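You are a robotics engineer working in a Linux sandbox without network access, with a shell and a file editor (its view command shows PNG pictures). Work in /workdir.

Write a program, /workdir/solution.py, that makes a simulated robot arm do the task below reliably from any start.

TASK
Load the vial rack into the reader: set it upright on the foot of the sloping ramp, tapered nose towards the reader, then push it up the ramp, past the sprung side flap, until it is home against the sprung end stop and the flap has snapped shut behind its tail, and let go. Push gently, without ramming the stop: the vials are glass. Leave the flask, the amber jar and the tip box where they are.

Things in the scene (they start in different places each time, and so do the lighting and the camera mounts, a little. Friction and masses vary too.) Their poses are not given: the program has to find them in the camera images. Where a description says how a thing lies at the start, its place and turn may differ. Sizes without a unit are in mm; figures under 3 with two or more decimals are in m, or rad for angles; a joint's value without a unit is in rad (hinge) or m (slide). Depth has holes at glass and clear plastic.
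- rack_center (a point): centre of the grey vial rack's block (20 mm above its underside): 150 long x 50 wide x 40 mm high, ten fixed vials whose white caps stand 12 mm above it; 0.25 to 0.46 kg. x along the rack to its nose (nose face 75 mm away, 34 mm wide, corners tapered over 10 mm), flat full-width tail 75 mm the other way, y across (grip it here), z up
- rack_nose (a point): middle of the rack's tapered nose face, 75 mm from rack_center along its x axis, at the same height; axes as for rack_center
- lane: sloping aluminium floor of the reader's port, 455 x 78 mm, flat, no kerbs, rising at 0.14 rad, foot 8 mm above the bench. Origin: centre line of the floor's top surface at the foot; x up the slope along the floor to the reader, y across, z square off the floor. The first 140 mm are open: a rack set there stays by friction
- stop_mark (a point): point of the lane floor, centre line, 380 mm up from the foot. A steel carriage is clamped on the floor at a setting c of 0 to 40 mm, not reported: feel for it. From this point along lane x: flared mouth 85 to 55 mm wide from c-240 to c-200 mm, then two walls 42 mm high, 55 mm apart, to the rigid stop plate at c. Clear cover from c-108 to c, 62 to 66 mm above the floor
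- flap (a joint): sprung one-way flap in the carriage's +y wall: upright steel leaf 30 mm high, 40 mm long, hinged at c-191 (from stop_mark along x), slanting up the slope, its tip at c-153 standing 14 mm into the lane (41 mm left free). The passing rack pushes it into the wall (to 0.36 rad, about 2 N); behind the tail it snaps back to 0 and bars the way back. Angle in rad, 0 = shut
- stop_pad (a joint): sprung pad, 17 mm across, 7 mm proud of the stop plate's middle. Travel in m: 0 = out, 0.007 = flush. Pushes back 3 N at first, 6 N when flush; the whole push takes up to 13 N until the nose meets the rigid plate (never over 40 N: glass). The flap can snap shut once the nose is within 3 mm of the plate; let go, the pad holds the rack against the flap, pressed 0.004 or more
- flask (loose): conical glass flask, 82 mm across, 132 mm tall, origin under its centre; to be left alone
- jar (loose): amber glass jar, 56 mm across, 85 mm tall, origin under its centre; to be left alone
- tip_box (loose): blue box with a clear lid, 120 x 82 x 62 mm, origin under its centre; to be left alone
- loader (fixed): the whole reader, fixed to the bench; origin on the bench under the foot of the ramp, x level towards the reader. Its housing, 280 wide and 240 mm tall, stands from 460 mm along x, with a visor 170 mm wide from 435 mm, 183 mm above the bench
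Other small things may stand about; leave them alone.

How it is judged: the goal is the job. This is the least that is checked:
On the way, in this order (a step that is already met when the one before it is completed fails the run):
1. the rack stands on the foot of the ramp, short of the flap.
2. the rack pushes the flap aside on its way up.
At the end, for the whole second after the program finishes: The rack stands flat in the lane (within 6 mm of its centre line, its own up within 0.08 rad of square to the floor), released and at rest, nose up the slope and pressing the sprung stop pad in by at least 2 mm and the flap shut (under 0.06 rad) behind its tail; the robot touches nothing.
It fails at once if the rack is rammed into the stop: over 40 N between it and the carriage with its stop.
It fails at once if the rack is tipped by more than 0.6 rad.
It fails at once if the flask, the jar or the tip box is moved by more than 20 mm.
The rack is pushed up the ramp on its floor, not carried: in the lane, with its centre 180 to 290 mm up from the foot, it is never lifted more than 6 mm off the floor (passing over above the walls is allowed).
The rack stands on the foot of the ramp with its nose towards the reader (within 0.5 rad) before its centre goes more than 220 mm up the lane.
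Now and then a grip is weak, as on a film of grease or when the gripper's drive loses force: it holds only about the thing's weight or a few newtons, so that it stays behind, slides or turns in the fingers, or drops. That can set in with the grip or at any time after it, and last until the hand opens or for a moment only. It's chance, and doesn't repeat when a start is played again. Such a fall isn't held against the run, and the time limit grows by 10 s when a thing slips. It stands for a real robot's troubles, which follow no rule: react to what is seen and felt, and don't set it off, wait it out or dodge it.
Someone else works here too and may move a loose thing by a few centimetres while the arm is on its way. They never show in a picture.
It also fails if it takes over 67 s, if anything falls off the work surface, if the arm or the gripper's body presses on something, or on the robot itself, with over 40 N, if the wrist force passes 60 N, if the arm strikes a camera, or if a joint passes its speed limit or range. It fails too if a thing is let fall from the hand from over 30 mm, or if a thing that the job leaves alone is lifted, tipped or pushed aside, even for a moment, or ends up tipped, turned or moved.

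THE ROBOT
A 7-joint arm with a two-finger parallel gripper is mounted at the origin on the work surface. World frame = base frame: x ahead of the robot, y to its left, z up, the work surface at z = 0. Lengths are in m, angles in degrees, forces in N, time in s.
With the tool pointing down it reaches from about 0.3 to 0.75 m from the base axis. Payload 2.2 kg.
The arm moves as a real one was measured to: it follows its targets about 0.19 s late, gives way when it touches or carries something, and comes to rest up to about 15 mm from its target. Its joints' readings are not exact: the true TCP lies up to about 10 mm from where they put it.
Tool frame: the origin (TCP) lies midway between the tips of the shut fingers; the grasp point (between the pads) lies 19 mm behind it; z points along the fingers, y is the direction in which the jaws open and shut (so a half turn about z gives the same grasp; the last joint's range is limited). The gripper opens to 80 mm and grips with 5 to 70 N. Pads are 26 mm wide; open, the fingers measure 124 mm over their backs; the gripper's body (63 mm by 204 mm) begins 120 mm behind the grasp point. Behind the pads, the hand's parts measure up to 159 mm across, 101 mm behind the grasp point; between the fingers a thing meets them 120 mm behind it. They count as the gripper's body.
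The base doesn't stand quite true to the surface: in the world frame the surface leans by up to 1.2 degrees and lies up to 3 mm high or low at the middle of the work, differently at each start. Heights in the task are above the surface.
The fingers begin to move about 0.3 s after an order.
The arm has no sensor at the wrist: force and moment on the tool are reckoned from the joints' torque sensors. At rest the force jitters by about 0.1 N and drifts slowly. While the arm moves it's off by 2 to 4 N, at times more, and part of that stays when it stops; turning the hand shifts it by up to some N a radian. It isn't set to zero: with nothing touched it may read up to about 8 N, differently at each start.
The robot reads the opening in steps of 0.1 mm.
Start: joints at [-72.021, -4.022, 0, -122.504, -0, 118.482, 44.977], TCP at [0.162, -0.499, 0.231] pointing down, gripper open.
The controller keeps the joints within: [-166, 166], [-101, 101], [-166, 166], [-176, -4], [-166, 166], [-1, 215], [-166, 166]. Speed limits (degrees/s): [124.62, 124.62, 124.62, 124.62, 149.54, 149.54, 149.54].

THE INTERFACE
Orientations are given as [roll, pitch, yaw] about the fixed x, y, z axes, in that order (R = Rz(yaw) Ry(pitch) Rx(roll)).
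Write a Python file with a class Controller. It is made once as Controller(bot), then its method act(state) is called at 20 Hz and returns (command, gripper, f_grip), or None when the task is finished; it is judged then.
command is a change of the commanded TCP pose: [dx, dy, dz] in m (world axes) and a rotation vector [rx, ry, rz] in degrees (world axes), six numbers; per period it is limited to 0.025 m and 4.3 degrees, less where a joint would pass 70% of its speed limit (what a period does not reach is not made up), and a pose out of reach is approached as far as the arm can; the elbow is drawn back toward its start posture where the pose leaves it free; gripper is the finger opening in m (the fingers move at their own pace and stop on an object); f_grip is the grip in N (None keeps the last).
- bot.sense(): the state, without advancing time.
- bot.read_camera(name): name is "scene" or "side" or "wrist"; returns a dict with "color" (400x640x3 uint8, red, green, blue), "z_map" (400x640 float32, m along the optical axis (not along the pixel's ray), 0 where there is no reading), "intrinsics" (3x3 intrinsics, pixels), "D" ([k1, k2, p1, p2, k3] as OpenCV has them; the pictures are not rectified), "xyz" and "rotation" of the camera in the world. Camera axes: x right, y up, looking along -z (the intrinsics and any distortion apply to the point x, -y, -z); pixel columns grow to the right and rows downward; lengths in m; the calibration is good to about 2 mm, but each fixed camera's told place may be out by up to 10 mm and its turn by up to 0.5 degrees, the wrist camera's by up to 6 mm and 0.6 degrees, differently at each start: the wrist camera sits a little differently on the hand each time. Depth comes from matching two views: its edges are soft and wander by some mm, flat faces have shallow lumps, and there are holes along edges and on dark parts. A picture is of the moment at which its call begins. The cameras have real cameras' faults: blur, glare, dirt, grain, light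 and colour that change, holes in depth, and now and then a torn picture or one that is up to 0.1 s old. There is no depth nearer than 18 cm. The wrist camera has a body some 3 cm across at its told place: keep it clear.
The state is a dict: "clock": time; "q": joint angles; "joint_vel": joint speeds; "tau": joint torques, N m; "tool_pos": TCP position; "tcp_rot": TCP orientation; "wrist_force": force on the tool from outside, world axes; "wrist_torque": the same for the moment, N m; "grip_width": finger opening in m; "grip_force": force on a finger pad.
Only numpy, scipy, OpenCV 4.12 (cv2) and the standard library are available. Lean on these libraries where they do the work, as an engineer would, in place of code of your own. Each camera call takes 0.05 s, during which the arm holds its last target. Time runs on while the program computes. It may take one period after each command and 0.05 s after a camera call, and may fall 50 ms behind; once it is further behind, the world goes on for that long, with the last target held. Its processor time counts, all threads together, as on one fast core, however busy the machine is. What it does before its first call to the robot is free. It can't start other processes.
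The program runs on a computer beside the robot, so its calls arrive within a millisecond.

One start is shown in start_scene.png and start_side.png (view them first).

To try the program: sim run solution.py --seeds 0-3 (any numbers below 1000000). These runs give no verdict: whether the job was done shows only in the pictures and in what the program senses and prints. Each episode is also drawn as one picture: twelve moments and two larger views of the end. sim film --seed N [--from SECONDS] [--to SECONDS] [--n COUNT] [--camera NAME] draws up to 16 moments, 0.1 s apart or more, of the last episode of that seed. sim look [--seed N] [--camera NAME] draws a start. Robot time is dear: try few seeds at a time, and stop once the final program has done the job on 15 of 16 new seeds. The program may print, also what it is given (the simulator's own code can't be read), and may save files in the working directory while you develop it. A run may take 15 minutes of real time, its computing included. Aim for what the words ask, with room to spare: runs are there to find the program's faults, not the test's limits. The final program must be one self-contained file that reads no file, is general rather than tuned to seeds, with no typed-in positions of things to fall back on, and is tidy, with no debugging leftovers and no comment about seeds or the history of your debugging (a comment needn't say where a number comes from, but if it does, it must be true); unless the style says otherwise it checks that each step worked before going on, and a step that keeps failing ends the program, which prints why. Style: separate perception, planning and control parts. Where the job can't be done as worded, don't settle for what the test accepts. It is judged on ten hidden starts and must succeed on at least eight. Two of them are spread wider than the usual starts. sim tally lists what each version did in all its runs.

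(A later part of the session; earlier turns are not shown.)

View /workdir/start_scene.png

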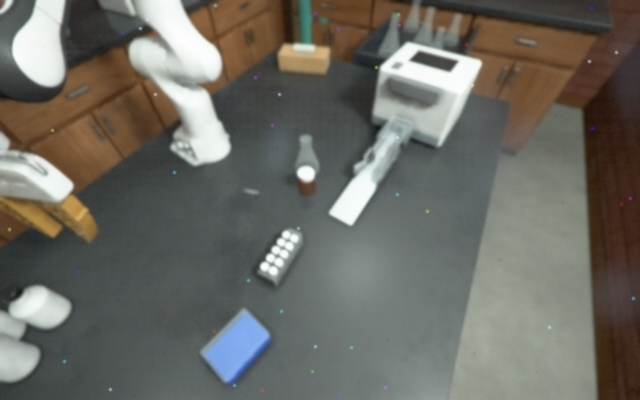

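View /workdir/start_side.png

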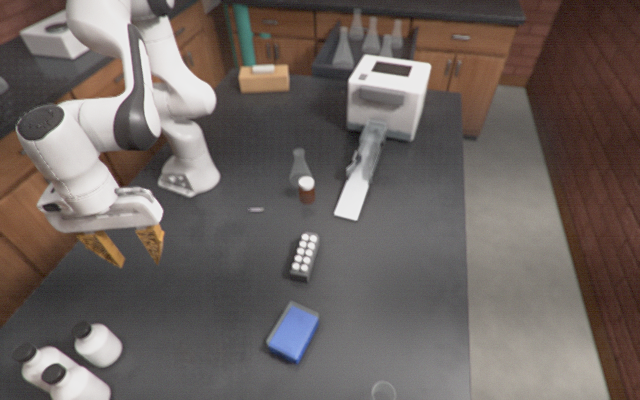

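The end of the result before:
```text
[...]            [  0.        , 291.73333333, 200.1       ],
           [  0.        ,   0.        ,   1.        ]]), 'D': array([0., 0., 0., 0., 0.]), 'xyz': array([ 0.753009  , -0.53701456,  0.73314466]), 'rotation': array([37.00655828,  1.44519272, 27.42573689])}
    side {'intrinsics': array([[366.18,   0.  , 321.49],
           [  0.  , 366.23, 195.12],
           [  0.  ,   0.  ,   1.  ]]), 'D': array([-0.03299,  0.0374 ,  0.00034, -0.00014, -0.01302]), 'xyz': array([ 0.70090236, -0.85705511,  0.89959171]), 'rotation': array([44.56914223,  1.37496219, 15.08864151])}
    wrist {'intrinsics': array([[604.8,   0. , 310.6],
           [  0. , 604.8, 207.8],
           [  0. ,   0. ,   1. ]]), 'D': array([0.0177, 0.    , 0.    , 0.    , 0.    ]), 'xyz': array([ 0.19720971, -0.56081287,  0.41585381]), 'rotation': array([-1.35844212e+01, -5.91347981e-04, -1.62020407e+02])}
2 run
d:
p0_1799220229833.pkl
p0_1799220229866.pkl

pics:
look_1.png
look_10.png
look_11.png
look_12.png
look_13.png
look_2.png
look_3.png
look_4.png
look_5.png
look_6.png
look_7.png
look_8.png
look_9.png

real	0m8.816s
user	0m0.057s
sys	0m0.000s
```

```bash
cd /workdir; cat > v.py <<'E'
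import numpy as np, cv2, pickle, glob
from scipy.spatial.transform import Rotation as Rot
def cloud(f):
    h,w=f['z_map'].shape
    uv=np.stack(np.meshgrid(np.arange(w),np.arange(h)),-1).reshape(-1,1,2).astype(np.float32)
    n=cv2.undistortPoints(uv,f['intrinsics'],f['D']).reshape(h,w,2)
    z=f['z_map']
    P=np.stack([n[...,0]*z,-n[...,1]*z,-z],-1)
    R=Rot.from_euler('xyz',f['rotation'],degrees=True).as_matrix()
    return P@R.T+f['xyz'], z>0
def hcol(H,ok,lo=-.01,hi=.1):
    c=cv2.applyColorMap((np.clip((H-lo)/(hi-lo),0,1)*255).astype(np.uint8),cv2.COLORMAP_TURBO); c[~ok]=0; return c
def pair(f,**k):
    P,ok=cloud(f); return np.hstack([f['color'][...,::-1],hcol(P[...,2],ok,**k)])
E
python3 -c "
from v import *
d=pickle.load(open(sorted(glob.glob('d/p0*'))[0],'rb'))
cv2.imwrite('m.png',np.vstack([pair(d[n][0]) for n in ('scene','side','wrist')]))
st=d['st'];R=Rot.from_euler('xyz',st['tcp_rot'],degrees=True).as_matrix()
f=d['wrist'][0];Rc=Rot.from_euler('xyz',f['rotation'],degrees=True).as_matrix()
print(R.T@(f['xyz']-st['tool_pos']));print(R.T@Rc)
"
```

View /workdir/m.png

```text
[ 0.06912332 -0.01447205 -0.1860672 ]
[[ 1.91353503e-05  9.72548297e-01  2.32701117e-01]
 [ 1.00000000e+00 -1.66086034e-05 -1.28176492e-05]
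 [-8.60094237e-06  2.32701117e-01 -9.72548297e-01]]
```

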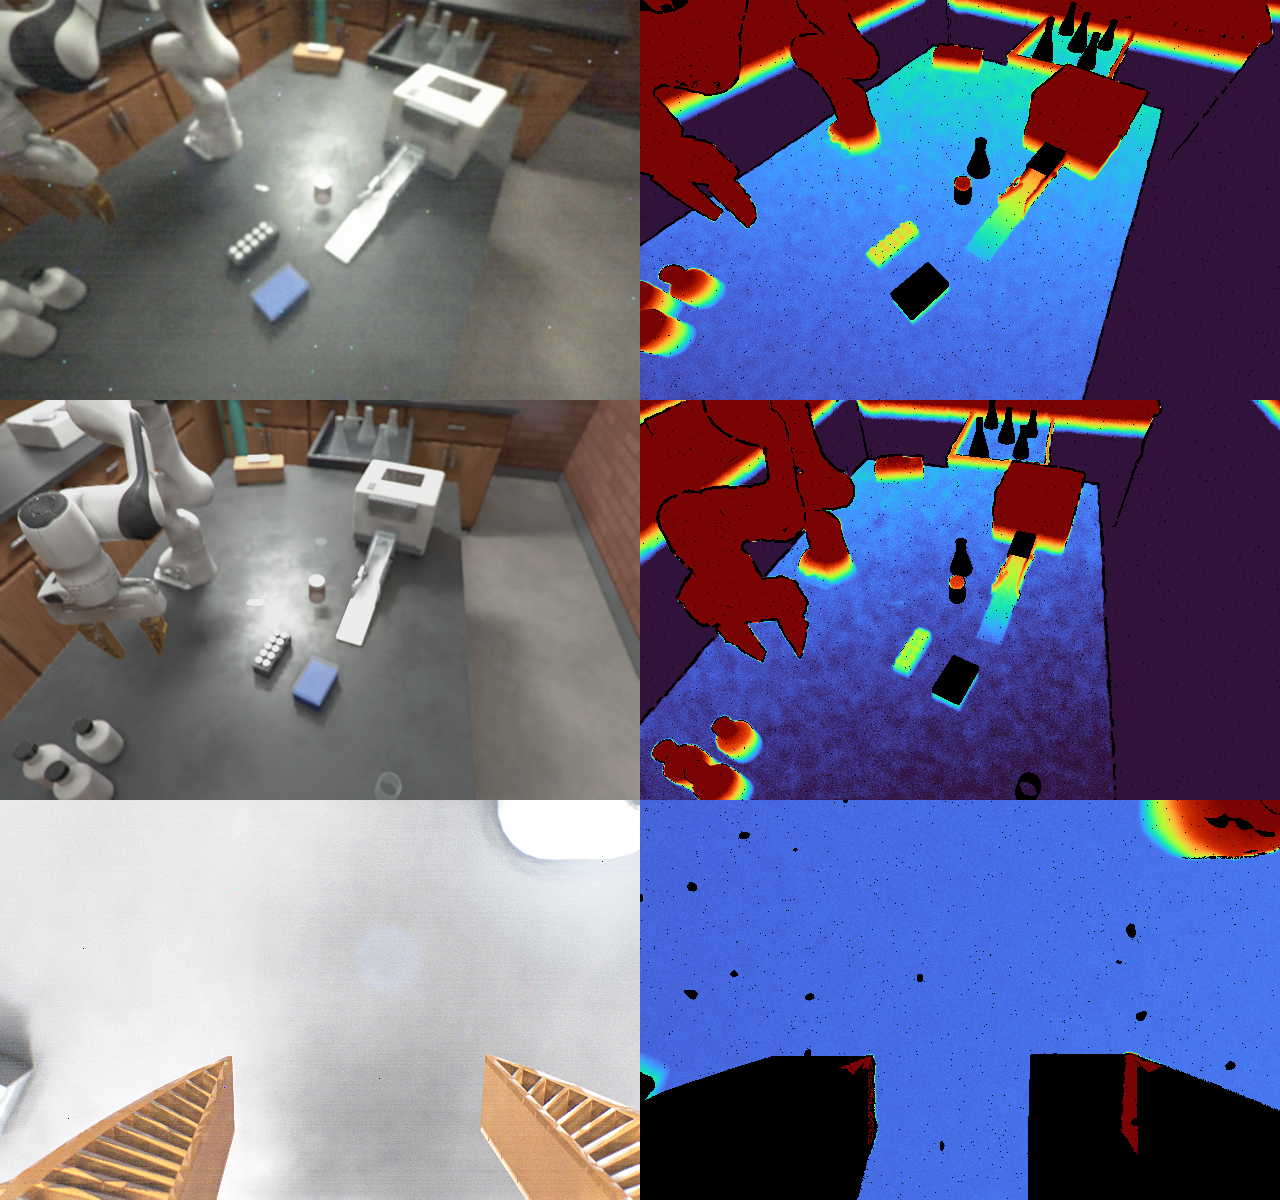

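```bash
cd /workdir; cat > probe1.py <<'E'
import numpy as np, pickle, time, cv2
from scipy.spatial.transform import Rotation as Rot
from scipy import ndimage as ni
def cloud(f):
    h,w=f['z_map'].shape
    uv=np.stack(np.meshgrid(np.arange(w),np.arange(h)),-1).reshape(-1,1,2).astype(np.float32)
    n=cv2.undistortPoints(uv,f['intrinsics'],f['D']).reshape(h,w,2)
    z=f['z_map']
    P=np.stack([n[...,0]*z,-n[...,1]*z,-z],-1)
    R=Rot.from_euler('xyz',f['rotation'],degrees=True).as_matrix()
    return (P@R.T+f['xyz'])[z>0]
def coarse(f):
    P=cloud(f); P=P[(P[:,0]>.25)&(P[:,0]<.8)&(P[:,1]>-.55)&(P[:,1]<.7)]
    A=np.c_[P[:,:2],np.ones(len(P))]; c=np.zeros(3)
    for t in (.03,.015,.006,.004):
        m=abs(P[:,2]-A@c)<t; c=np.linalg.lstsq(A[m],P[m,2],rcond=None)[0]
    h=P[:,2]-A@c
    ij=((P[:,:2]-[.25,-.55])/.006).astype(int)
    res={}
    for nm,lo,hi in(('rack',.035,.06),('lane',.006,.03)):
        m=(h>lo)&(h<hi); G=np.zeros((100,215),np.uint8); G[ij[m,0],ij[m,1]]=1
        G=cv2.morphologyEx(G,cv2.MORPH_CLOSE,np.ones((2,2)));G=cv2.morphologyEx(G,cv2.MORPH_OPEN,np.ones((4,4)))
        L,n=ni.label(G); best=None
        for k in range(1,n+1):
            Q=P[m&(L[ij[:,0],ij[:,1]]==k)]
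            if len(Q)<50: continue
            w,V=np.linalg.eigh(np.cov(Q[:,:2].T)); s=np.sqrt(12*w)
            e=abs(s[1]-.15)+2*abs(s[0]-(.05 if nm=='rack' else .078))
            if nm=='lane' and np.linalg.norm(Q.mean(0)[:2]-res['rack'][1][:2])<.05: continue
            d=V[:,1]*np.sign(V[1,1])
            if best is None or e<best[0]: best=(e,Q.mean(0),np.degrees(np.arctan2(d[1],d[0])))
        res[nm]=best
    return res
class Controller:
    def __init__(s,bot):
        s.bot=bot; s.g=s.run(); s.log=[]; s.out={}; s.grip=.08
    def act(s,st):
        s.st=st
        c=next(s.g,None)
        if c is None:
            s.out['log']=s.log
            pickle.dump(s.out,open('d/p1_%d.pkl'%(time.time()*1000),'wb')); return None
        s.log.append((st,c))
        return c,s.grip,30
    def move(s,p,yaw,T):
        R1=Rot.from_euler('xyz',[180,0,yaw],degrees=True); p0=s.p; y0=s.yaw; n=int(T*20); a0=0
        for i in range(1,n+1):
            u=i/n; a=u**3*(10-15*u+6*u*u)
            yield np.r_[(p-p0)*(a-a0),0,0,(yaw-y0)*(a-a0)]; a0=a
        s.p=np.array(p);s.yaw=yaw
        for i in range(14): yield np.zeros(6)
    def snap(s,k,names=('wrist',),n=2):
        s.out[k]={m:[s.bot.read_camera(m) for _ in range(n)] for m in names}; s.out[k]['st']=s.bot.sense()
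        print(k,s.st['clock'],(s.st['tool_pos']-s.p).round(4),s.st['tcp_rot'].round(2),s.yaw,s.st['wrist_force'].round(1))
    def run(s):
        s.p=s.st['tool_pos'].copy(); s.yaw=s.st['tcp_rot'][2]
        s.snap('start',('scene','side','wrist'))
        r=coarse(s.out['start']['side'][0]); print(r); s.out['r']=r
        _,c,y=r['lane']; d=np.array([np.cos(np.radians(y)),np.sin(np.radians(y)),0])
        yield from s.move(np.r_[c[:2],.2]+d*.03,y,3)
        s.snap('lane',('scene','side','wrist'))
        yield from s.move(np.r_[c[:2],.12]+d*.03,y,.8)
        s.snap('lane2')
        _,c,y=r['rack']
        yield from s.move(np.r_[c[:2],.15],y,1.8)
        s.snap('rack')
        yield from s.move(np.r_[c[:2],.09],y,.8)
        s.snap('rack2',('scene','side','wrist'))
        s.grip=0
        for i in range(25): yield np.zeros(6)
        s.snap('shut')
E
python3 -c "
from probe1 import *
import glob
for g in glob.glob('d/p0*'):
  d=pickle.load(open(g,'rb'));print(coarse(d['side'][0]),coarse(d['scene'][0]))
"
```

```text
{'rack': (np.float64(0.01776394684875493), array([0.62380185, 0.17737679, 0.03873936]), np.float64(102.20679725843833)), 'lane': (np.float64(0.02371836684477202), array([ 0.646398  , -0.00982895,  0.00947886]), np.float64(95.24843104061465))} {'rack': (np.float64(0.019489534209564202), array([0.62685146, 0.17561962, 0.04252196]), np.float64(101.13958173350261)), 'lane': (np.float64(0.02220342449929877), array([ 0.65028842, -0.00607074,  0.01446343]), np.float64(96.54120623983943))}
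{'rack': (np.float64(0.032996279729972544), array([0.63011818, 0.064738  , 0.04809538]), np.float64(78.96668205939096)), 'lane': (np.float64(0.008927238004620752), array([ 0.60371873, -0.11109645,  0.01830193]), np.float64(81.1964355137059))} {'rack': (np.float64(0.02578840909990736), array([0.63591324, 0.06084209, 0.05912503]), np.float64(86.66820022683099)), 'lane': (np.float64(0.010946435098128177), array([ 0.60878606, -0.11327562,  0.02899467]), np.float64(81.41516303444622))}
```

```bash
cd /workdir; cat >> v.py <<'E'
def topdown(f,x0=.1,x1=.95,y0=-.65,y1=.75,res=.003):
    P,ok=cloud(f); P=P[ok]; P=P[(P[:,0]>x0)&(P[:,0]<x1)&(P[:,1]>y0)&(P[:,1]<y1)]
    A=np.c_[P[:,:2],np.ones(len(P))]; c=np.zeros(3)
    for t in (.03,.015,.006,.004):
        m=abs(P[:,2]-A@c)<t; c=np.linalg.lstsq(A[m],P[m,2],rcond=None)[0]
    h=P[:,2]-A@c; print(c,h[m].std())
    G=np.full((int((y1-y0)/res)+1,int((x1-x0)/res)+1),-1.)
    np.maximum.at(G,(((y1-P[:,1])/res).astype(int),((P[:,0]-x0)/res).astype(int)),h)
    return hcol(G,G>-1)
E
python3 -c "
from v import *
im=[]
for g in sorted(glob.glob('d/p0*')):
  d=pickle.load(open(g,'rb'));im+=[topdown(d['side'][0]),topdown(d['scene'][0])]
cv2.imwrite('m.png',cv2.resize(np.hstack(im),None,fx=1.6,fy=1.6,interpolation=0))
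"
```

View /workdir/m.png

```text
[-0.00745257  0.01433943  0.00478937] 0.0017670541956173948
[-0.00437385  0.01712342  0.01422632] 0.0014481356541883273
[-0.02087591 -0.00176638  0.00420885] 0.0017674044843202768
[-0.01494472  0.00220334  0.00524807] 0.0014422220415422381
```

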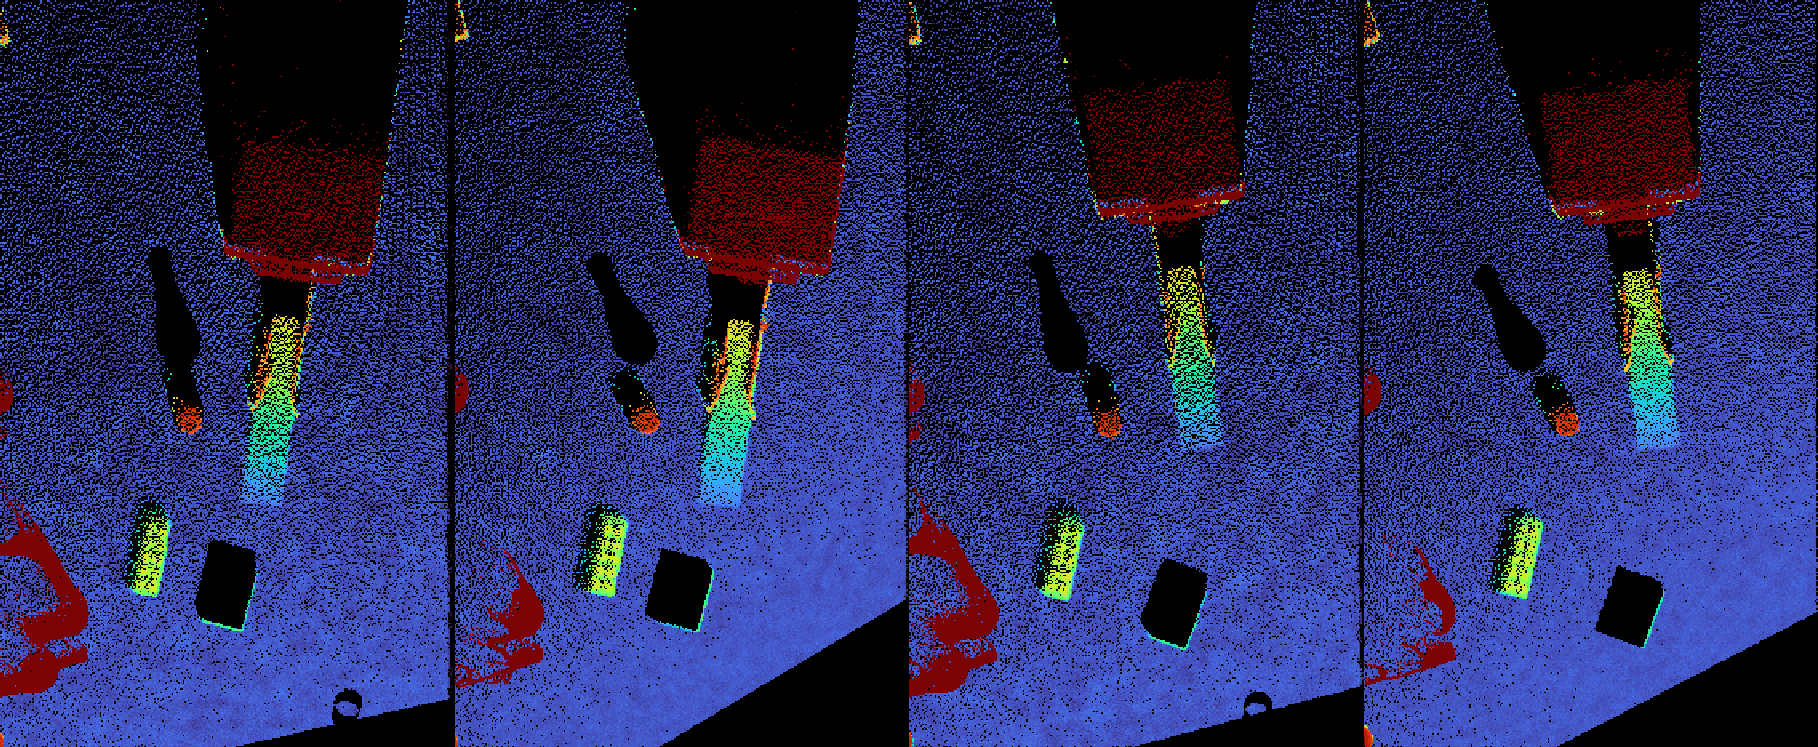

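```bash
cd /workdir; python3 - <<'E'
s=open('probe1.py').read()
a=s.index("    ij=((P"); b=s.index("class Controller")
s=s[:a]+'''    o=np.array([.25,-.55]);res=.006
    ij=((P[:,:2]-o)/res).astype(int); G=np.full((100,215),-1.); np.maximum.at(G,(ij[:,0],ij[:,1]),h)
    def match(T,lo,hi,yaws):
        C=np.argwhere((G>lo)&(G<hi)); best=(-1,)
        for y in yaws:
            c_,s_=np.cos(np.radians(y)),np.sin(np.radians(y))
            d=np.rint(T[:,:2]@np.array([[c_,s_],[-s_,c_]])/res).astype(int)
            H=G[np.clip(C[:,None,0]+d[:,0],0,99),np.clip(C[:,None,1]+d[:,1],0,214)]
            sc=np.where(H<-.5,.3,np.exp(-((H-T[:,2])/T[:,3])**2)).mean(1); k=sc.argmax()
            if sc[k]>best[0]: best=(sc[k],o+(C[k]+.5)*res,y)
        return best
    xs=np.linspace(-.065,.065,11)
    R=np.array([(x,y,.048,.012) for x in xs for y in(-.016,0,.016)]+[(x,y,0,.01) for x in xs for y in(-.04,.04)]+[(x,y,0,.01) for x in(-.09,.09) for y in(-.016,0,.016)])
    L=np.array([(x,y,.018+.14*x,.005) for x in xs for y in(-.03,0,.03)]+[(x,y,0,.005) for x in xs for y in(-.05,.05)]+[(x,y,0,.005) for x in(-.08,) for y in(-.03,0,.03)]+[(x,0,.018+.14*x,.005) for x in np.linspace(.08,.18,8)])
    return dict(rack=match(R,.04,.06,range(0,180,4)),lane=match(L,.014,.022,range(0,360,3)))
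'''+s[b:]
open('probe1.py','w').write(s)
E
python3 -c "
from probe1 import *
import glob
for g in sorted(glob.glob('d/p0*')):
  d=pickle.load(open(g,'rb'));print(coarse(d['side'][0]),'\n',coarse(d['scene'][0]))
"
```

```text
{'rack': (np.float64(0.8287090195233419), array([ 0.379, -0.289]), 80), 'lane': (np.float64(0.8384807001179244), array([ 0.595, -0.133]), 84)} 
 {'rack': (np.float64(0.7974897395899316), array([ 0.385, -0.289]), 76), 'lane': (np.float64(0.8844370060228098), array([ 0.601, -0.139]), 84)}
{'rack': (np.float64(0.7940923304901645), array([ 0.385, -0.289]), 76), 'lane': (np.float64(0.8426498565070453), array([ 0.643, -0.031]), 96)} 
 {'rack': (np.float64(0.7954725745117175), array([ 0.391, -0.289]), 80), 'lane': (np.float64(0.9266781234898022), array([ 0.643, -0.025]), 99)}
```

```bash
cd /workdir; sim run probe1.py --seeds 4-5; python3 -c "
from v import *
for i,g in enumerate(sorted(glob.glob('d/p1*'))):
  d=pickle.load(open(g,'rb'))
  cv2.imwrite(f'm{i}.png',np.vstack([pair(d[k]['wrist'][0]) for k in ('lane','lane2','rack','rack2','shut')]))
"
```

View /workdir/m0.png

View /workdir/m1.png

```text
seed 4: ran (13.0 s, 0.05 s of it while the program computed)
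  peaks (forces smoothed over 0.04 s; joint_speed as a share of its limit): {'wrist_N': 1.24, 'joint_speed': 0.33}
  printed:
    start 0.0 [0. 0. 0.] [-1.800e+02  1.300e-01 -7.202e+01] -72.01880959473297 [-4.1 -0.9 -0.9]
    {'rack': (np.float64(0.8886964755895), array([ 0.481, -0.217]), 112), 'lane': (np.float64(0.8930327692255415), array([ 0.643, -0.193]), 81)}
    lane 4.05 [-0.0015 -0.0024 -0.0033] [179.36   0.6   75.86] 81 [ 4.8  2.7 -0.4]
    lane2 5.85 [-0.0019 -0.0022 -0.0047] [-179.25    0.55   75.97] 81 [ 4.   2.4 -0.4]
    rack 8.45 [ 0.0009 -0.003  -0.0035] [-1.7866e+02 -4.0000e-02  1.0703e+02] 112 [ 4.4  5.  -2.3]
    rack2 10.05 [-0.0032 -0.0012 -0.0015] [-1.7902e+02 -1.0000e-01  1.0702e+02] 112 [ 3.2  3.6 -0. ]
    shut 11.6 [-0.0033 -0.0014 -0.0016] [-1.7898e+02 -5.0000e-02  1.0703e+02] 112 [ 3.2  3.7 -0. ]
seed 5: ran (13.13 s, 0.18 s of it while the program computed)
  peaks (forces smoothed over 0.04 s; joint_speed as a share of its limit): {'wrist_N': 1.14, 'joint_speed': 0.33}
  printed:
    start 0.0 [0. 0. 0.] [-1.800e+02  1.300e-01 -7.202e+01] -72.018647260422 [ 0.1 -2.6 -0.7]
    {'rack': (np.float64(0.764892754487057), array([ 0.421, -0.187]), 68), 'lane': (np.float64(0.8615194616160763), array([ 0.625, -0.175]), 84)}
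    lane 4.075 [-0.0013 -0.0013 -0.0032] [179.35   0.3   77.52] 84 [ 0.1 -9.8 -1. ]
    lane2 5.875 [-0.002  -0.0024 -0.0044] [-179.23    0.59   77.71] 84 [ 1.6 -9.5 -0.2]
    rack 8.475 [ 0.0004 -0.0023 -0.0026] [-178.94    0.63   63.45] 68 [-0.1 -8.9 -1.1]
    rack2 10.075 [-0.0032 -0.0009 -0.001 ] [-179.24    0.57   63.44] 68 [ 0.3 -9.2  0.4]
    shut 11.625 [-0.0033 -0.0012 -0.0009] [-179.24    0.57   63.39] 68 [ 0.5 -9.1  0.2]
seed 4 drawn, picture: /workdir/pics/film_4_4.png
seed 5 drawn, picture: /workdir/pics/film_4_5.png
2 run
```

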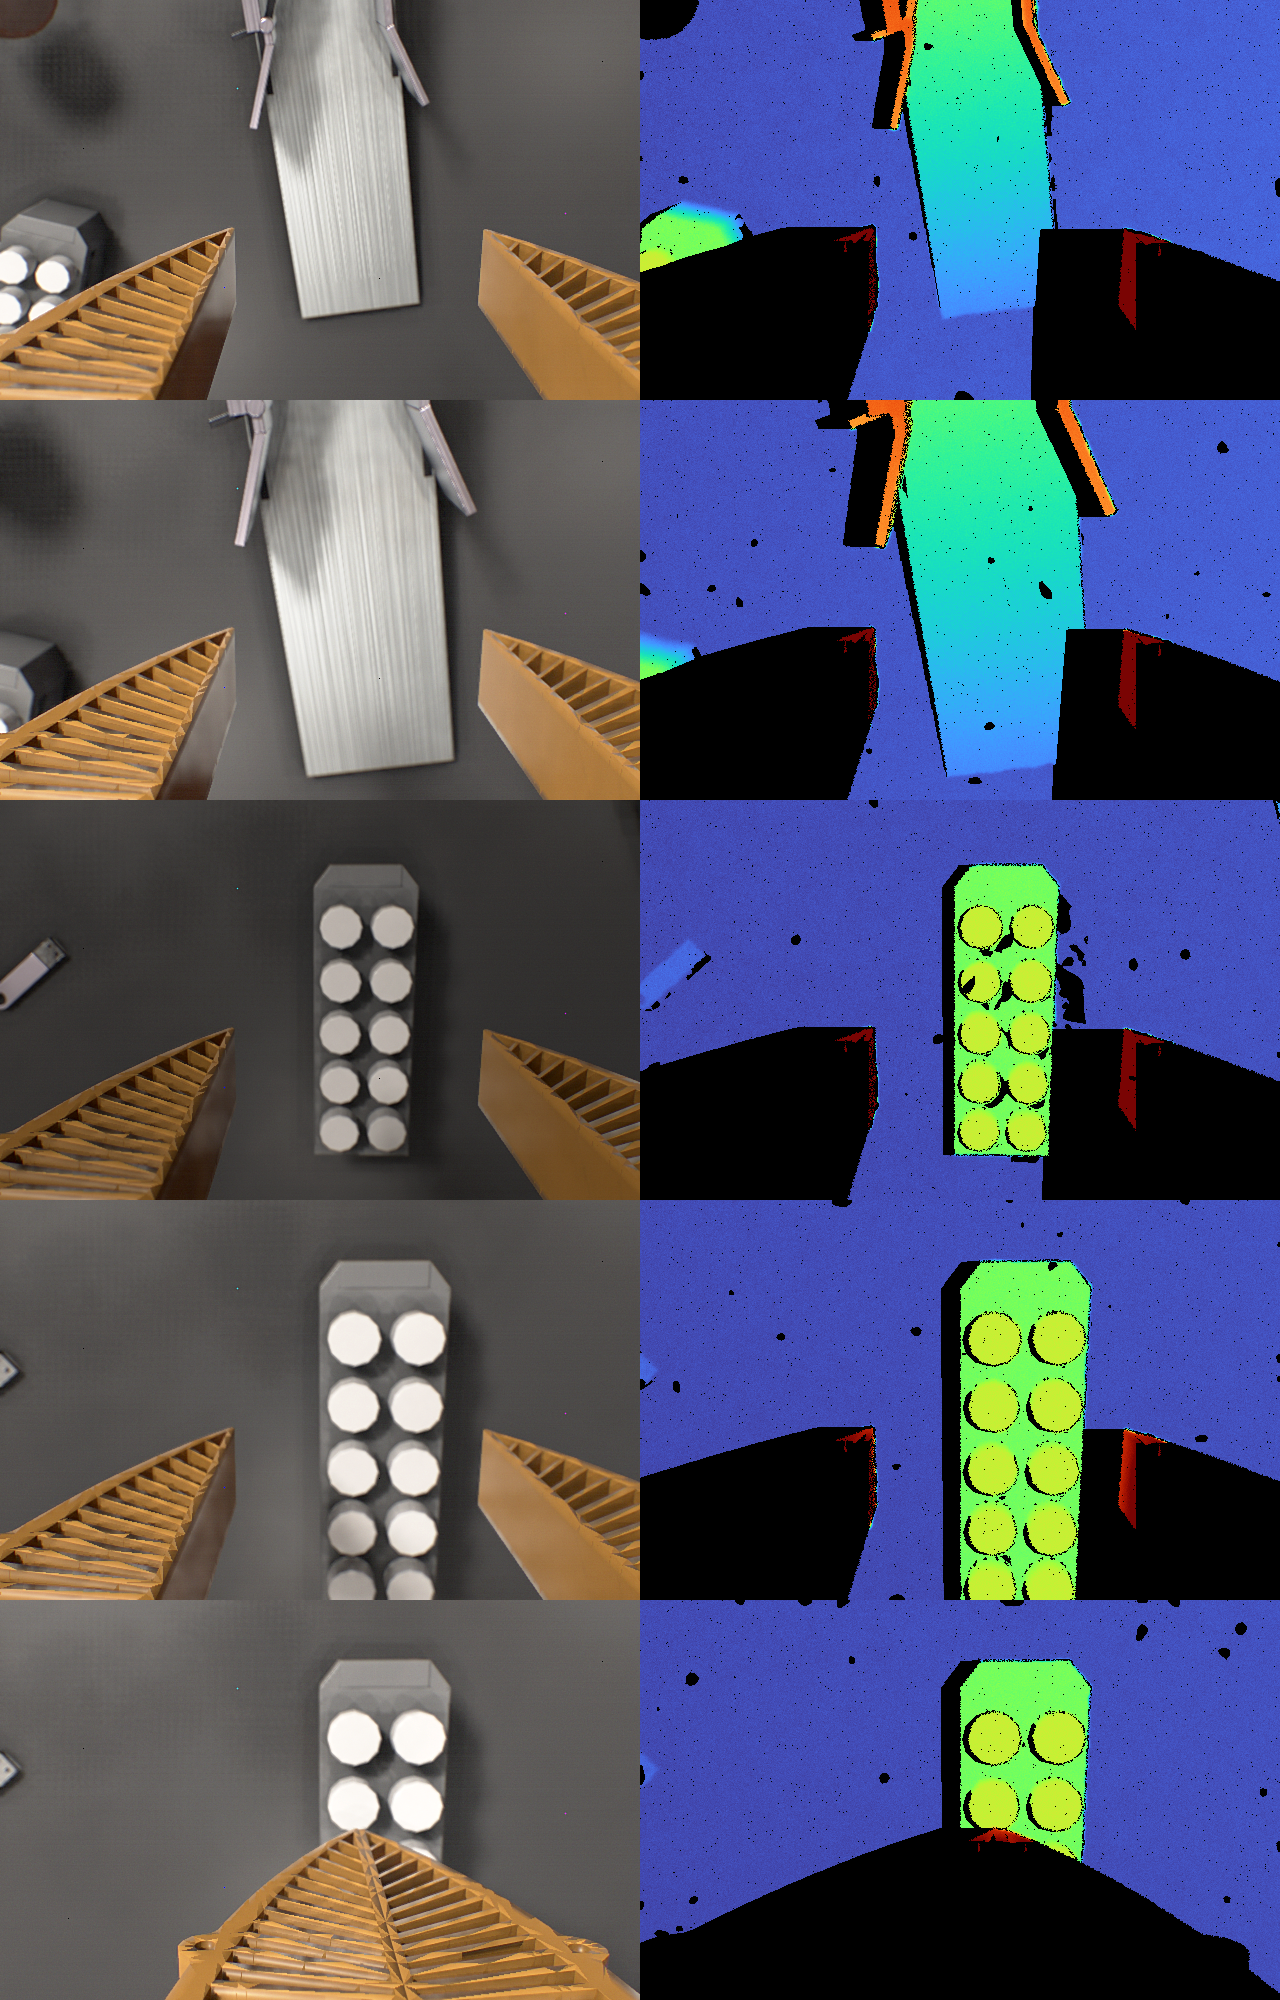

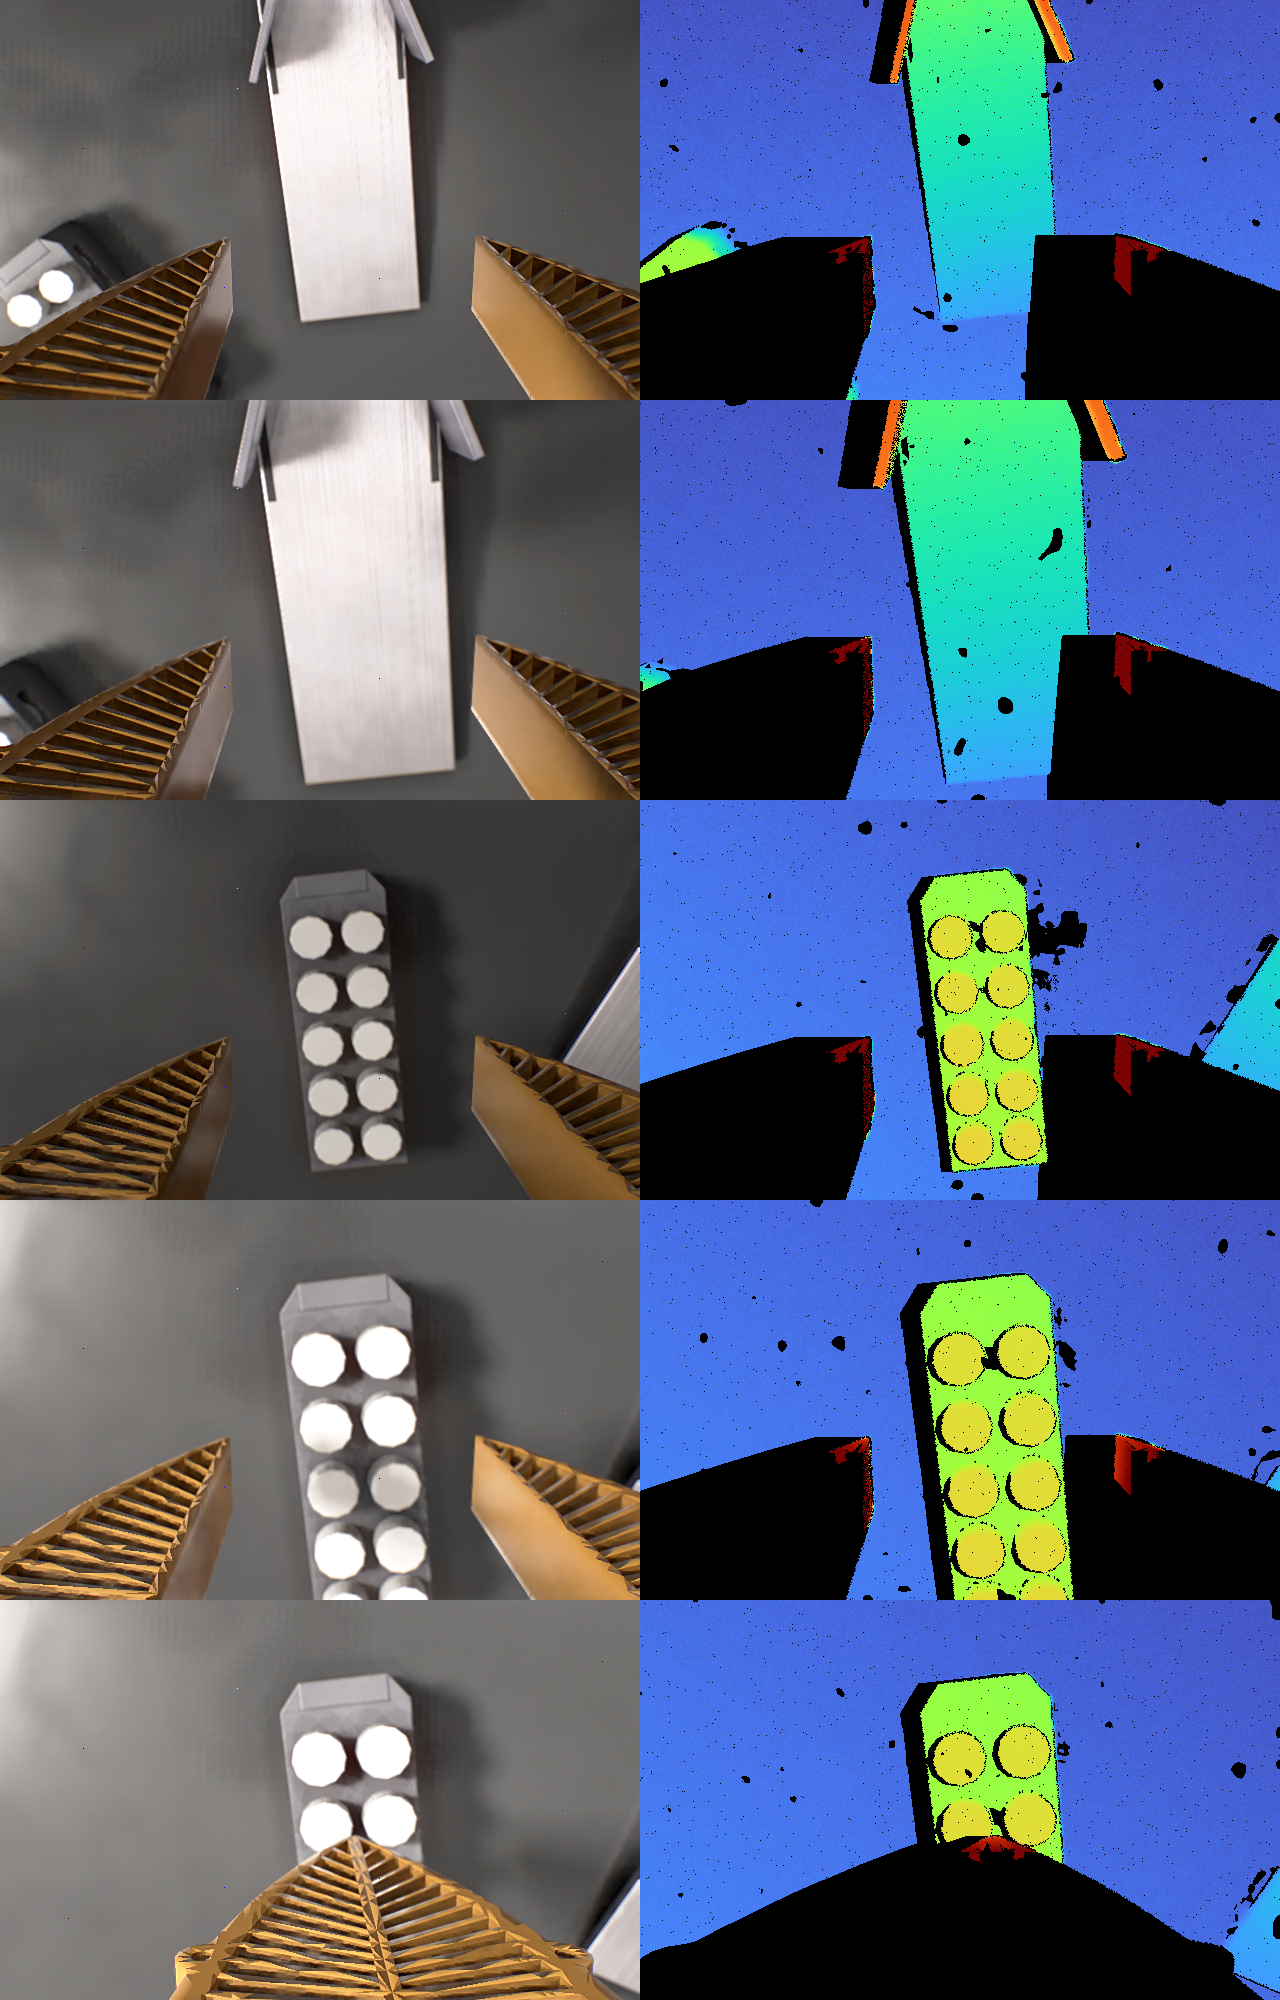

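```bash
cd /workdir; cat > a.py <<'E'
from v import *
from scipy import ndimage as ni
np.set_printoptions(precision=4,suppress=True,linewidth=150)
for i,g in enumerate(sorted(glob.glob('d/p1*'))):
  d=pickle.load(open(g,'rb'))
  for k in ('start','lane','lane2','rack','rack2'):
    P,ok=cloud(d[k]['wrist'][0]); Q=P[ok]
    A=np.c_[Q[:,:2],np.ones(len(Q))]; c=np.r_[0,0,np.median(Q[:,2])]
    for t in (.01,.006,.004,.002):
        m=abs(Q[:,2]-A@c)<t; c=np.linalg.lstsq(A[m],Q[m,2],rcond=None)[0]
    h=P[...,2]-P[...,:2]@c[:2]-c[2]; print(k,c,h[ok][m].std(),'z at tool',c@np.r_[d[k]['st']['tool_pos'][:2],1])
    if k=='rack':
      top=ok&(h>.035)&(h<.06); r=cv2.minAreaRect((ni.binary_opening(top,iterations=1)[...,None]*P)[ni.binary_opening(top,iterations=1)][:,:2].astype(np.float32)*1000); print(r)
      a=np.radians(r[2]+(90 if r[1][0]<r[1][1] else 0)); R=np.array([[np.cos(a),np.sin(a)],[-np.sin(a),np.cos(a)]])
      L,n=ni.label(ni.binary_opening(ok&(h>.047)&(h<.06),iterations=2))
      for j in range(1,n+1):
        q=(P[L==j][:,:2]*1000-r[0])@R.T; print(q.mean(0).round(1),np.ptp(q,axis=0).round(1),h[L==j].mean())
      print(np.median(h[top&(h<.045)]))
  for k in ('start','rack2','shut'):
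    st=d[k]['st'];f=d[k]['wrist'][0];P,ok=cloud(f);R=Rot.from_euler('xyz',st['tcp_rot'],degrees=True).as_matrix()
    T=(P-st['tool_pos'])@R; m=ok&(T[...,2]<.015); m=ni.binary_opening(m)
    for s in(-1,1):
      q=T[m&(T[...,1]*s>0)]; print(k,s,len(q),np.percentile(q,[2,50,98],axis=0).T.ravel()*1000)
  log=d['log']; p=log[0][0]['tool_pos'].copy()
  if i==0:
   for st,c in log[::3]:
    print(round(st['clock'],2),(st['tool_pos']-p)*1000,st['tcp_rot'].round(1),st['wrist_force'].round(1),st['grip_width'])
    j=[id(x[0]) for x in log].index(id(st)); p=p+sum(x[1][:3] for x in log[j:j+3])
E
python3 a.py
```

View /workdir/pics/film_4_4.png

```text
start [-0.0143  0.0008 -0.0027] 0.0007934297645129724 z at tool -0.005412786867044332
lane [ 0.0077 -0.0037 -0.0045] 0.0007646555489248405 z at tool 0.0009234269409058521
lane2 [ 0.0078 -0.0027 -0.0044] 0.000704470253154269 z at tool 0.0008643607809361324
rack [ 0.0038 -0.0006 -0.0026] 0.0007272259233575366 z at tool -0.0008175492134358648
((426.4649963378906, -202.1678466796875), (152.3990478515625, 50.28340530395508), 63.44981384277344)
[48.6 12.6] [18.9 19.3] 0.05199694311833739
[ 48.6 -11.2] [19.1 19.6] 0.051729514061925844
[ 23.  -11.3] [20. 19.] 0.051716031210319285
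[22.8 11.8] [19.  18.4] 0.05166681406138052
[-2.8 12.3] [20.6 19.1] 0.05174884278200845
[ -3.  -11.6] [19.7 19. ] 0.051636878775180174
[-28.5 -11.4] [20.5 19.2] 0.0516045431718431
[-28.7  12.3] [20.9 19.1] 0.051632133603648864
[-54.4  12.2] [21.4 19.5] 0.05164973417378898
[-54.6 -11.6] [19.9 19.1] 0.05146690137309034
0.04018334875653133
rack2 [ 0.0048  0.0014 -0.0027] 0.0006851844150442352 z at tool -0.0009731206059880469
start -1 243 [ -0.7356  17.6621  18.2673 -46.8707 -42.7334 -39.0484 -13.1182  -7.8979   4.7415]
start 1 1446 [ -7.2302   5.3459  17.0588  40.2449  40.7465  47.2895 -17.3983  -8.3791  -0.3648]
rack2 -1 212 [ 15.0152  17.8393  18.4406 -46.4231 -42.479  -39.1419 -13.2     -7.8671   2.911 ]
rack2 1 1470 [ -7.4271   5.8439  17.186   40.0003  40.5671  47.4687 -16.8592  -8.0848   0.3441]
shut -1 167 [ 15.9072  17.5641  18.1556  -7.32    -2.9826  -0.1354 -12.5478  -7.2695  -1.1774]
shut 1 256 [ 14.0305  17.0406  17.6444   0.1289   3.9422   8.9698 -12.1225  -6.2006   9.3397]
0.0 [0. 0. 0.] [-180.     0.1  -72. ] [ 0.1 -2.6 -0.7] 0.080497
0.53 [-0.5566 -0.4277  0.0501] [180.    0.1 -72. ] [ 0.1 -2.6 -0.7] 0.080497
0.68 [-3.9908 -3.0506  0.2731] [-180.     0.1  -72. ] [-0.1 -2.6 -0.7] 0.080497
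0.82 [-10.5197  -8.5977   0.578 ] [180.    0.2 -71.6] [-0.8 -3.2 -0.4] 0.07999200000000001
0.97 [-17.635  -15.6273  -0.0653] [180.    0.4 -69.4] [-0.6 -3.3 -0.5] 0.07999200000000001
1.12 [-24.6578 -23.2218  -1.5187] [180.    0.7 -65. ] [-1.2 -4.6  0.3] 0.07999200000000001
1.27 [-31.7636 -29.834   -1.9554] [179.9   1.1 -58.5] [-1. -4. -1.] 0.07999200000000001
1.43 [-38.5599 -35.0876  -1.0036] [179.9   1.3 -49.8] [-0.8 -5.5 -0.9] 0.07999200000000001
1.57 [-44.2187 -39.3021   0.1974] [179.8   1.4 -39. ] [-1.7 -5.4 -0.4] 0.07999200000000001
1.73 [-48.0819 -41.5067   0.9991] [179.9   1.4 -26.8] [-2.1 -4.8 -0.5] 0.07999200000000001
1.88 [-51.3839 -41.3394   2.4345] [179.9   1.2 -14.1] [-1.1 -5.7 -1.7] 0.07999200000000001
2.02 [-55.5491 -38.0423   3.7449] [179.7   1.   -1.2] [-2.  -5.4 -0.9] 0.07999200000000001
2.17 [-57.7797 -32.9254   3.9012] [179.7   0.8  11.6] [-1.4 -6.4 -0.7] 0.07999200000000001
2.33 [-55.7437 -27.2092   4.4609] [180.    0.3  24.3] [-0.9 -7.1 -0.4] 0.07999200000000001
2.48 [-50.7249 -22.6028   4.5086] [179.9  -0.2  36.8] [-1.  -7.7 -0.1] 0.07999200000000001
2.62 [-43.0033 -18.6046   3.4797] [179.5  -0.5  48.3] [-0.3 -8.8 -0.7] 0.07999200000000001
2.77 [-33.8245 -13.7971   1.7084] [179.2  -0.6  58.1] [-0.1 -9.  -1.1] 0.07999200000000001
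2.92 [-25.238   -8.4841   0.0887] [179.1  -0.6  65.8] [ 0.9 -8.7 -0.3] 0.07999200000000001
3.08 [-16.6623  -2.9982  -1.0711] [179.2  -0.6  71.3] [ 0.5 -8.7 -1.8] 0.07999200000000001
3.23 [-8.9223  2.1108 -1.9054] [179.3  -0.8  74.8] [ 1.  -9.5 -0.8] 0.07999200000000001
3.38 [-3.7022  4.2706 -2.5386] [179.3  -0.8  76.5] [ 0.1 -9.6 -1. ] 0.07999200000000001
3.52 [-1.7662  3.1771 -2.8034] [179.3  -0.7  77.1] [ 0.2 -9.6 -1.7] 0.07999200000000001
3.67 [-1.4654  1.4234 -2.7076] [179.3  -0.4  77.3] [ 0.2 -9.6 -1.5] 0.07999200000000001
3.83 [-1.3316  0.2269 -2.7682] [179.3  -0.1  77.4] [ 0.1 -9.9 -1.4] 0.07999200000000001
3.98 [-1.2755 -0.6619 -3.0074] [179.3   0.1  77.5] [-0.1 -9.9 -1.1] 0.07999200000000001
4.42 [-1.1771 -2.1862 -3.1842] [179.4   0.6  77.6] [ 0.2 -9.9 -0.9] 0.07999200000000001
4.58 [-1.3044 -2.6921  4.7856] [179.4   0.7  77.6] [  0.2 -10.   -0.7] 0.07999200000000001
4.72 [-2.1241 -3.2588 24.1454] [179.7   0.8  77.6] [  0.7 -10.3   0.2] 0.07999200000000001
4.88 [-2.831  -2.8909 36.9055] [-179.8    0.7   77.7] [ 0.6 -9.9  0.3] 0.07999200000000001
5.03 [-2.6508 -2.1625 28.0335] [-179.5    0.6   77.7] [ 1.2 -8.2 -0.2] 0.07999200000000001
5.17 [-3.1631 -1.661   6.8911] [-179.2    0.4   77.7] [ 1.2 -8.9 -0.8] 0.07999200000000001
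5.33 [-3.0639 -2.0844 -3.4588] [-179.1    0.4   77.7] [ 1.6 -9.  -0.7] 0.07999200000000001
5.47 [-2.3032 -2.4668 -3.8074] [-179.2    0.6   77.7] [ 1.5 -9.1 -0.2] 0.07999200000000001
5.62 [-1.9962 -2.3011 -3.9872] [-179.2    0.6   77.7] [ 1.6 -9.4 -0.3] 0.07999200000000001
5.78 [-1.9471 -2.3228 -4.2018] [-179.2    0.6   77.7] [ 1.7 -9.4 -0.3] 0.07999200000000001
6.03 [-1.898  -2.395  -4.5251] [-179.2    0.6   77.7] [ 1.6 -9.3 -0.2] 0.07999200000000001
6.17 [ 0.4639 -1.9167 -4.9655] [-179.2    0.6   77.7] [ 1.7 -9.4 -0.2] 0.07999200000000001
6.33 [ 8.978  -0.7959 -6.3545] [-179.2    0.6   77.5] [ 1.8 -9.2 -0.3] 0.07999200000000001
6.47 [22.5876  0.5118 -8.5698] [-179.2    0.5   77.1] [ 2.6 -8.5 -0.4] 0.07999200000000001
6.62 [ 35.7305   1.4565 -11.2255] [-179.1    0.5   76.2] [ 2.5 -9.2 -1.2] 0.07999200000000001
6.78 [ 46.0628   2.0988 -12.7321] [-179.     0.6   74.9] [ 2.4 -9.7 -0.3] 0.07999200000000001
6.92 [ 51.5515   2.1166 -12.7234] [-178.8    0.6   73.2] [ 1.4 -9.  -1.3] 0.07999200000000001
7.08 [ 50.841    0.5725 -11.6083] [-178.7    0.7   71.2] [ 0.5 -9.2 -1. ] 0.07999200000000001
7.22 [44.3196 -1.5639 -9.8777] [-178.5    0.7   68.9] [ 0.5 -9.6 -0.8] 0.07999200000000001
7.38 [33.7575 -3.0388 -7.8042] [-178.5    0.8   66.8] [ 0.3 -9.6 -1.3] 0.07999200000000001
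7.53 [21.3693 -3.7273 -5.6494] [-178.5    0.7   65.1] [-0.1 -8.7 -0.8] 0.07999200000000001
7.67 [ 9.9809 -3.7684 -3.6732] [-178.7    0.7   64.1] [-0.2 -9.2 -1.2] 0.07999200000000001
7.83 [ 2.8033 -3.2219 -2.3887] [-178.8    0.6   63.6] [-0.4 -9.1 -1.4] 0.07999200000000001
7.97 [ 0.6846 -2.4301 -2.1877] [-178.9    0.6   63.5] [-0.2 -9.1 -1.2] 0.07999200000000001
8.12 [ 0.4057 -2.2868 -2.513 ] [-178.9    0.6   63.5] [-0.1 -8.9 -1.3] 0.07999200000000001
8.28 [ 0.3857 -2.2814 -2.5992] [-178.9    0.6   63.5] [-0.1 -8.9 -1.2] 0.07999200000000001
8.43 [ 0.4121 -2.2864 -2.5944] [-178.9    0.6   63.5] [-0.1 -8.9 -1.3] 0.07999200000000001
8.68 [ 0.4195 -2.3036 -1.6335] [-178.9    0.6   63.5] [-0.1 -8.9 -1.1] 0.07999200000000001
8.82 [ 0.4566 -2.2934  7.7423] [-179.     0.6   63.5] [-0.2 -9.  -0.7] 0.07999200000000001
8.97 [-0.2375 -1.9616 22.5826] [-179.3    0.6   63.5] [-0.1 -9.3 -0.2] 0.07999200000000001
9.12 [-1.6745 -1.2332 28.3175] [-179.6    0.6   63.5] [ 0.3 -7.8  0.3] 0.07999200000000001
9.28 [-3.1699 -0.5316 18.5268] [-179.5    0.6   63.5] [ 0.5 -8.6  0.4] 0.07999200000000001
9.43 [-3.9603 -0.3008  4.3   ] [-179.2    0.6   63.5] [ 0.3 -9.1 -0.3] 0.07999200000000001
9.57 [-3.6945 -0.565  -0.925 ] [-179.1    0.6   63.5] [ 0.3 -9.3 -0.1] 0.07999200000000001
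9.72 [-3.2927 -0.7726 -0.9829] [-179.2    0.6   63.5] [ 0.4 -9.1  0.3] 0.07999200000000001
9.88 [-3.1733 -0.8366 -0.9349] [-179.2    0.6   63.4] [ 0.3 -9.   0.4] 0.07999200000000001
10.03 [-3.1843 -0.8806 -0.948 ] [-179.2    0.6   63.4] [ 0.3 -9.1  0.3] 0.07999200000000001
10.47 [-3.2146 -0.989  -0.9292] [-179.2    0.6   63.4] [ 0.4 -9.1  0.3] 0.07999200000000001
10.62 [-3.2337 -0.9822 -0.9553] [-179.2    0.6   63.4] [ 0.4 -9.   0.2] 0.07999200000000001
10.78 [-3.2498 -1.0141 -0.9521] [-179.2    0.6   63.4] [ 0.4 -9.2  0.3] 0.07383100000000001
10.93 [-3.2528 -1.0506 -0.9452] [-179.2    0.6   63.4] [ 0.3 -9.1  0.4] 0.059287
11.07 [-3.2782 -1.1029 -0.9448] [-179.2    0.6   63.4] [ 0.4 -9.1  0.3] 0.044339
11.22 [-3.2797 -1.1393 -0.9309] [-179.2    0.6   63.4] [ 0.5 -9.1  0.3] 0.029391
11.38 [-3.302  -1.1773 -0.9419] [-179.2    0.6   63.4] [ 0.5 -9.1  0.3] 0.014342
11.53 [-3.334  -1.2035 -0.9462] [-179.2    0.6   63.4] [ 0.5 -9.1  0.2] 0.001515
start [-0.0242 -0.0161  0.0054] 0.0007807873914243742 z at tool 0.009509652600138429
lane [-0.0073 -0.0277  0.0034] 0.0007635113716532242 z at tool 0.0032802548690748414
lane2 [-0.0073 -0.0267  0.0034] 0.0007037529095070732 z at tool 0.003131022111142731
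rack [-0.0094 -0.0261  0.0033] 0.0007256177009758839 z at tool 0.004518126631706574
((485.53546142578125, -230.27374267578125), (50.014827728271484, 152.03724670410156), 23.287202835083008)
[ 48.6 -12. ] [19.  19.2] 0.051696579995659596
[48.7 12. ] [19.8 18.4] 0.0518617795225178
[ 23.2 -11.9] [20.  18.9] 0.05166393395518894
[22.8 11.7] [19.2 18.9] 0.05159543632908569
[ -2.8 -11.8] [19.4 19.1] 0.051516413217824096
[-2.6 11.7] [21.8 18.9] 0.05165211943153529
[-28.4 -11.9] [20.6 19.6] 0.0515815533598972
[-28.6  11.7] [20.2 18.6] 0.05153548035645428
[-54. -12.] [21.1 19.1] 0.05144282250903002
[-54.2  11.8] [21.5 18.3] 0.051296167085537775
0.040071535373187986
rack2 [-0.0087 -0.0243  0.0031] 0.0006864996298410453 z at tool 0.004279440675168314
start -1 385 [ 10.6214  13.8061  14.6165 -50.0002 -46.2841 -40.9896 -14.1198  -9.111    7.9845]
start 1 1308 [ -2.0797   8.9586  15.015   38.7341  39.3455  47.1877 -15.8851  -7.5736   1.8884]
rack2 -1 390 [ -6.9951  13.915   14.7042 -49.393  -45.6167 -40.4285 -14.3455  -9.1294   3.8761]
rack2 1 1072 [  1.7892  11.2508  15.1888  38.4689  38.9821  47.574  -15.2756  -7.6178   1.4119]
shut -1 387 [ 11.8719  14.393   14.9841  -9.8562  -5.2596  -0.1488 -13.9768  -8.7997   3.8668]
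shut 1 308 [ 12.1346  14.4661  15.4082   0.1103   4.4684   8.6224 -13.9206  -9.5843   1.6944]
```

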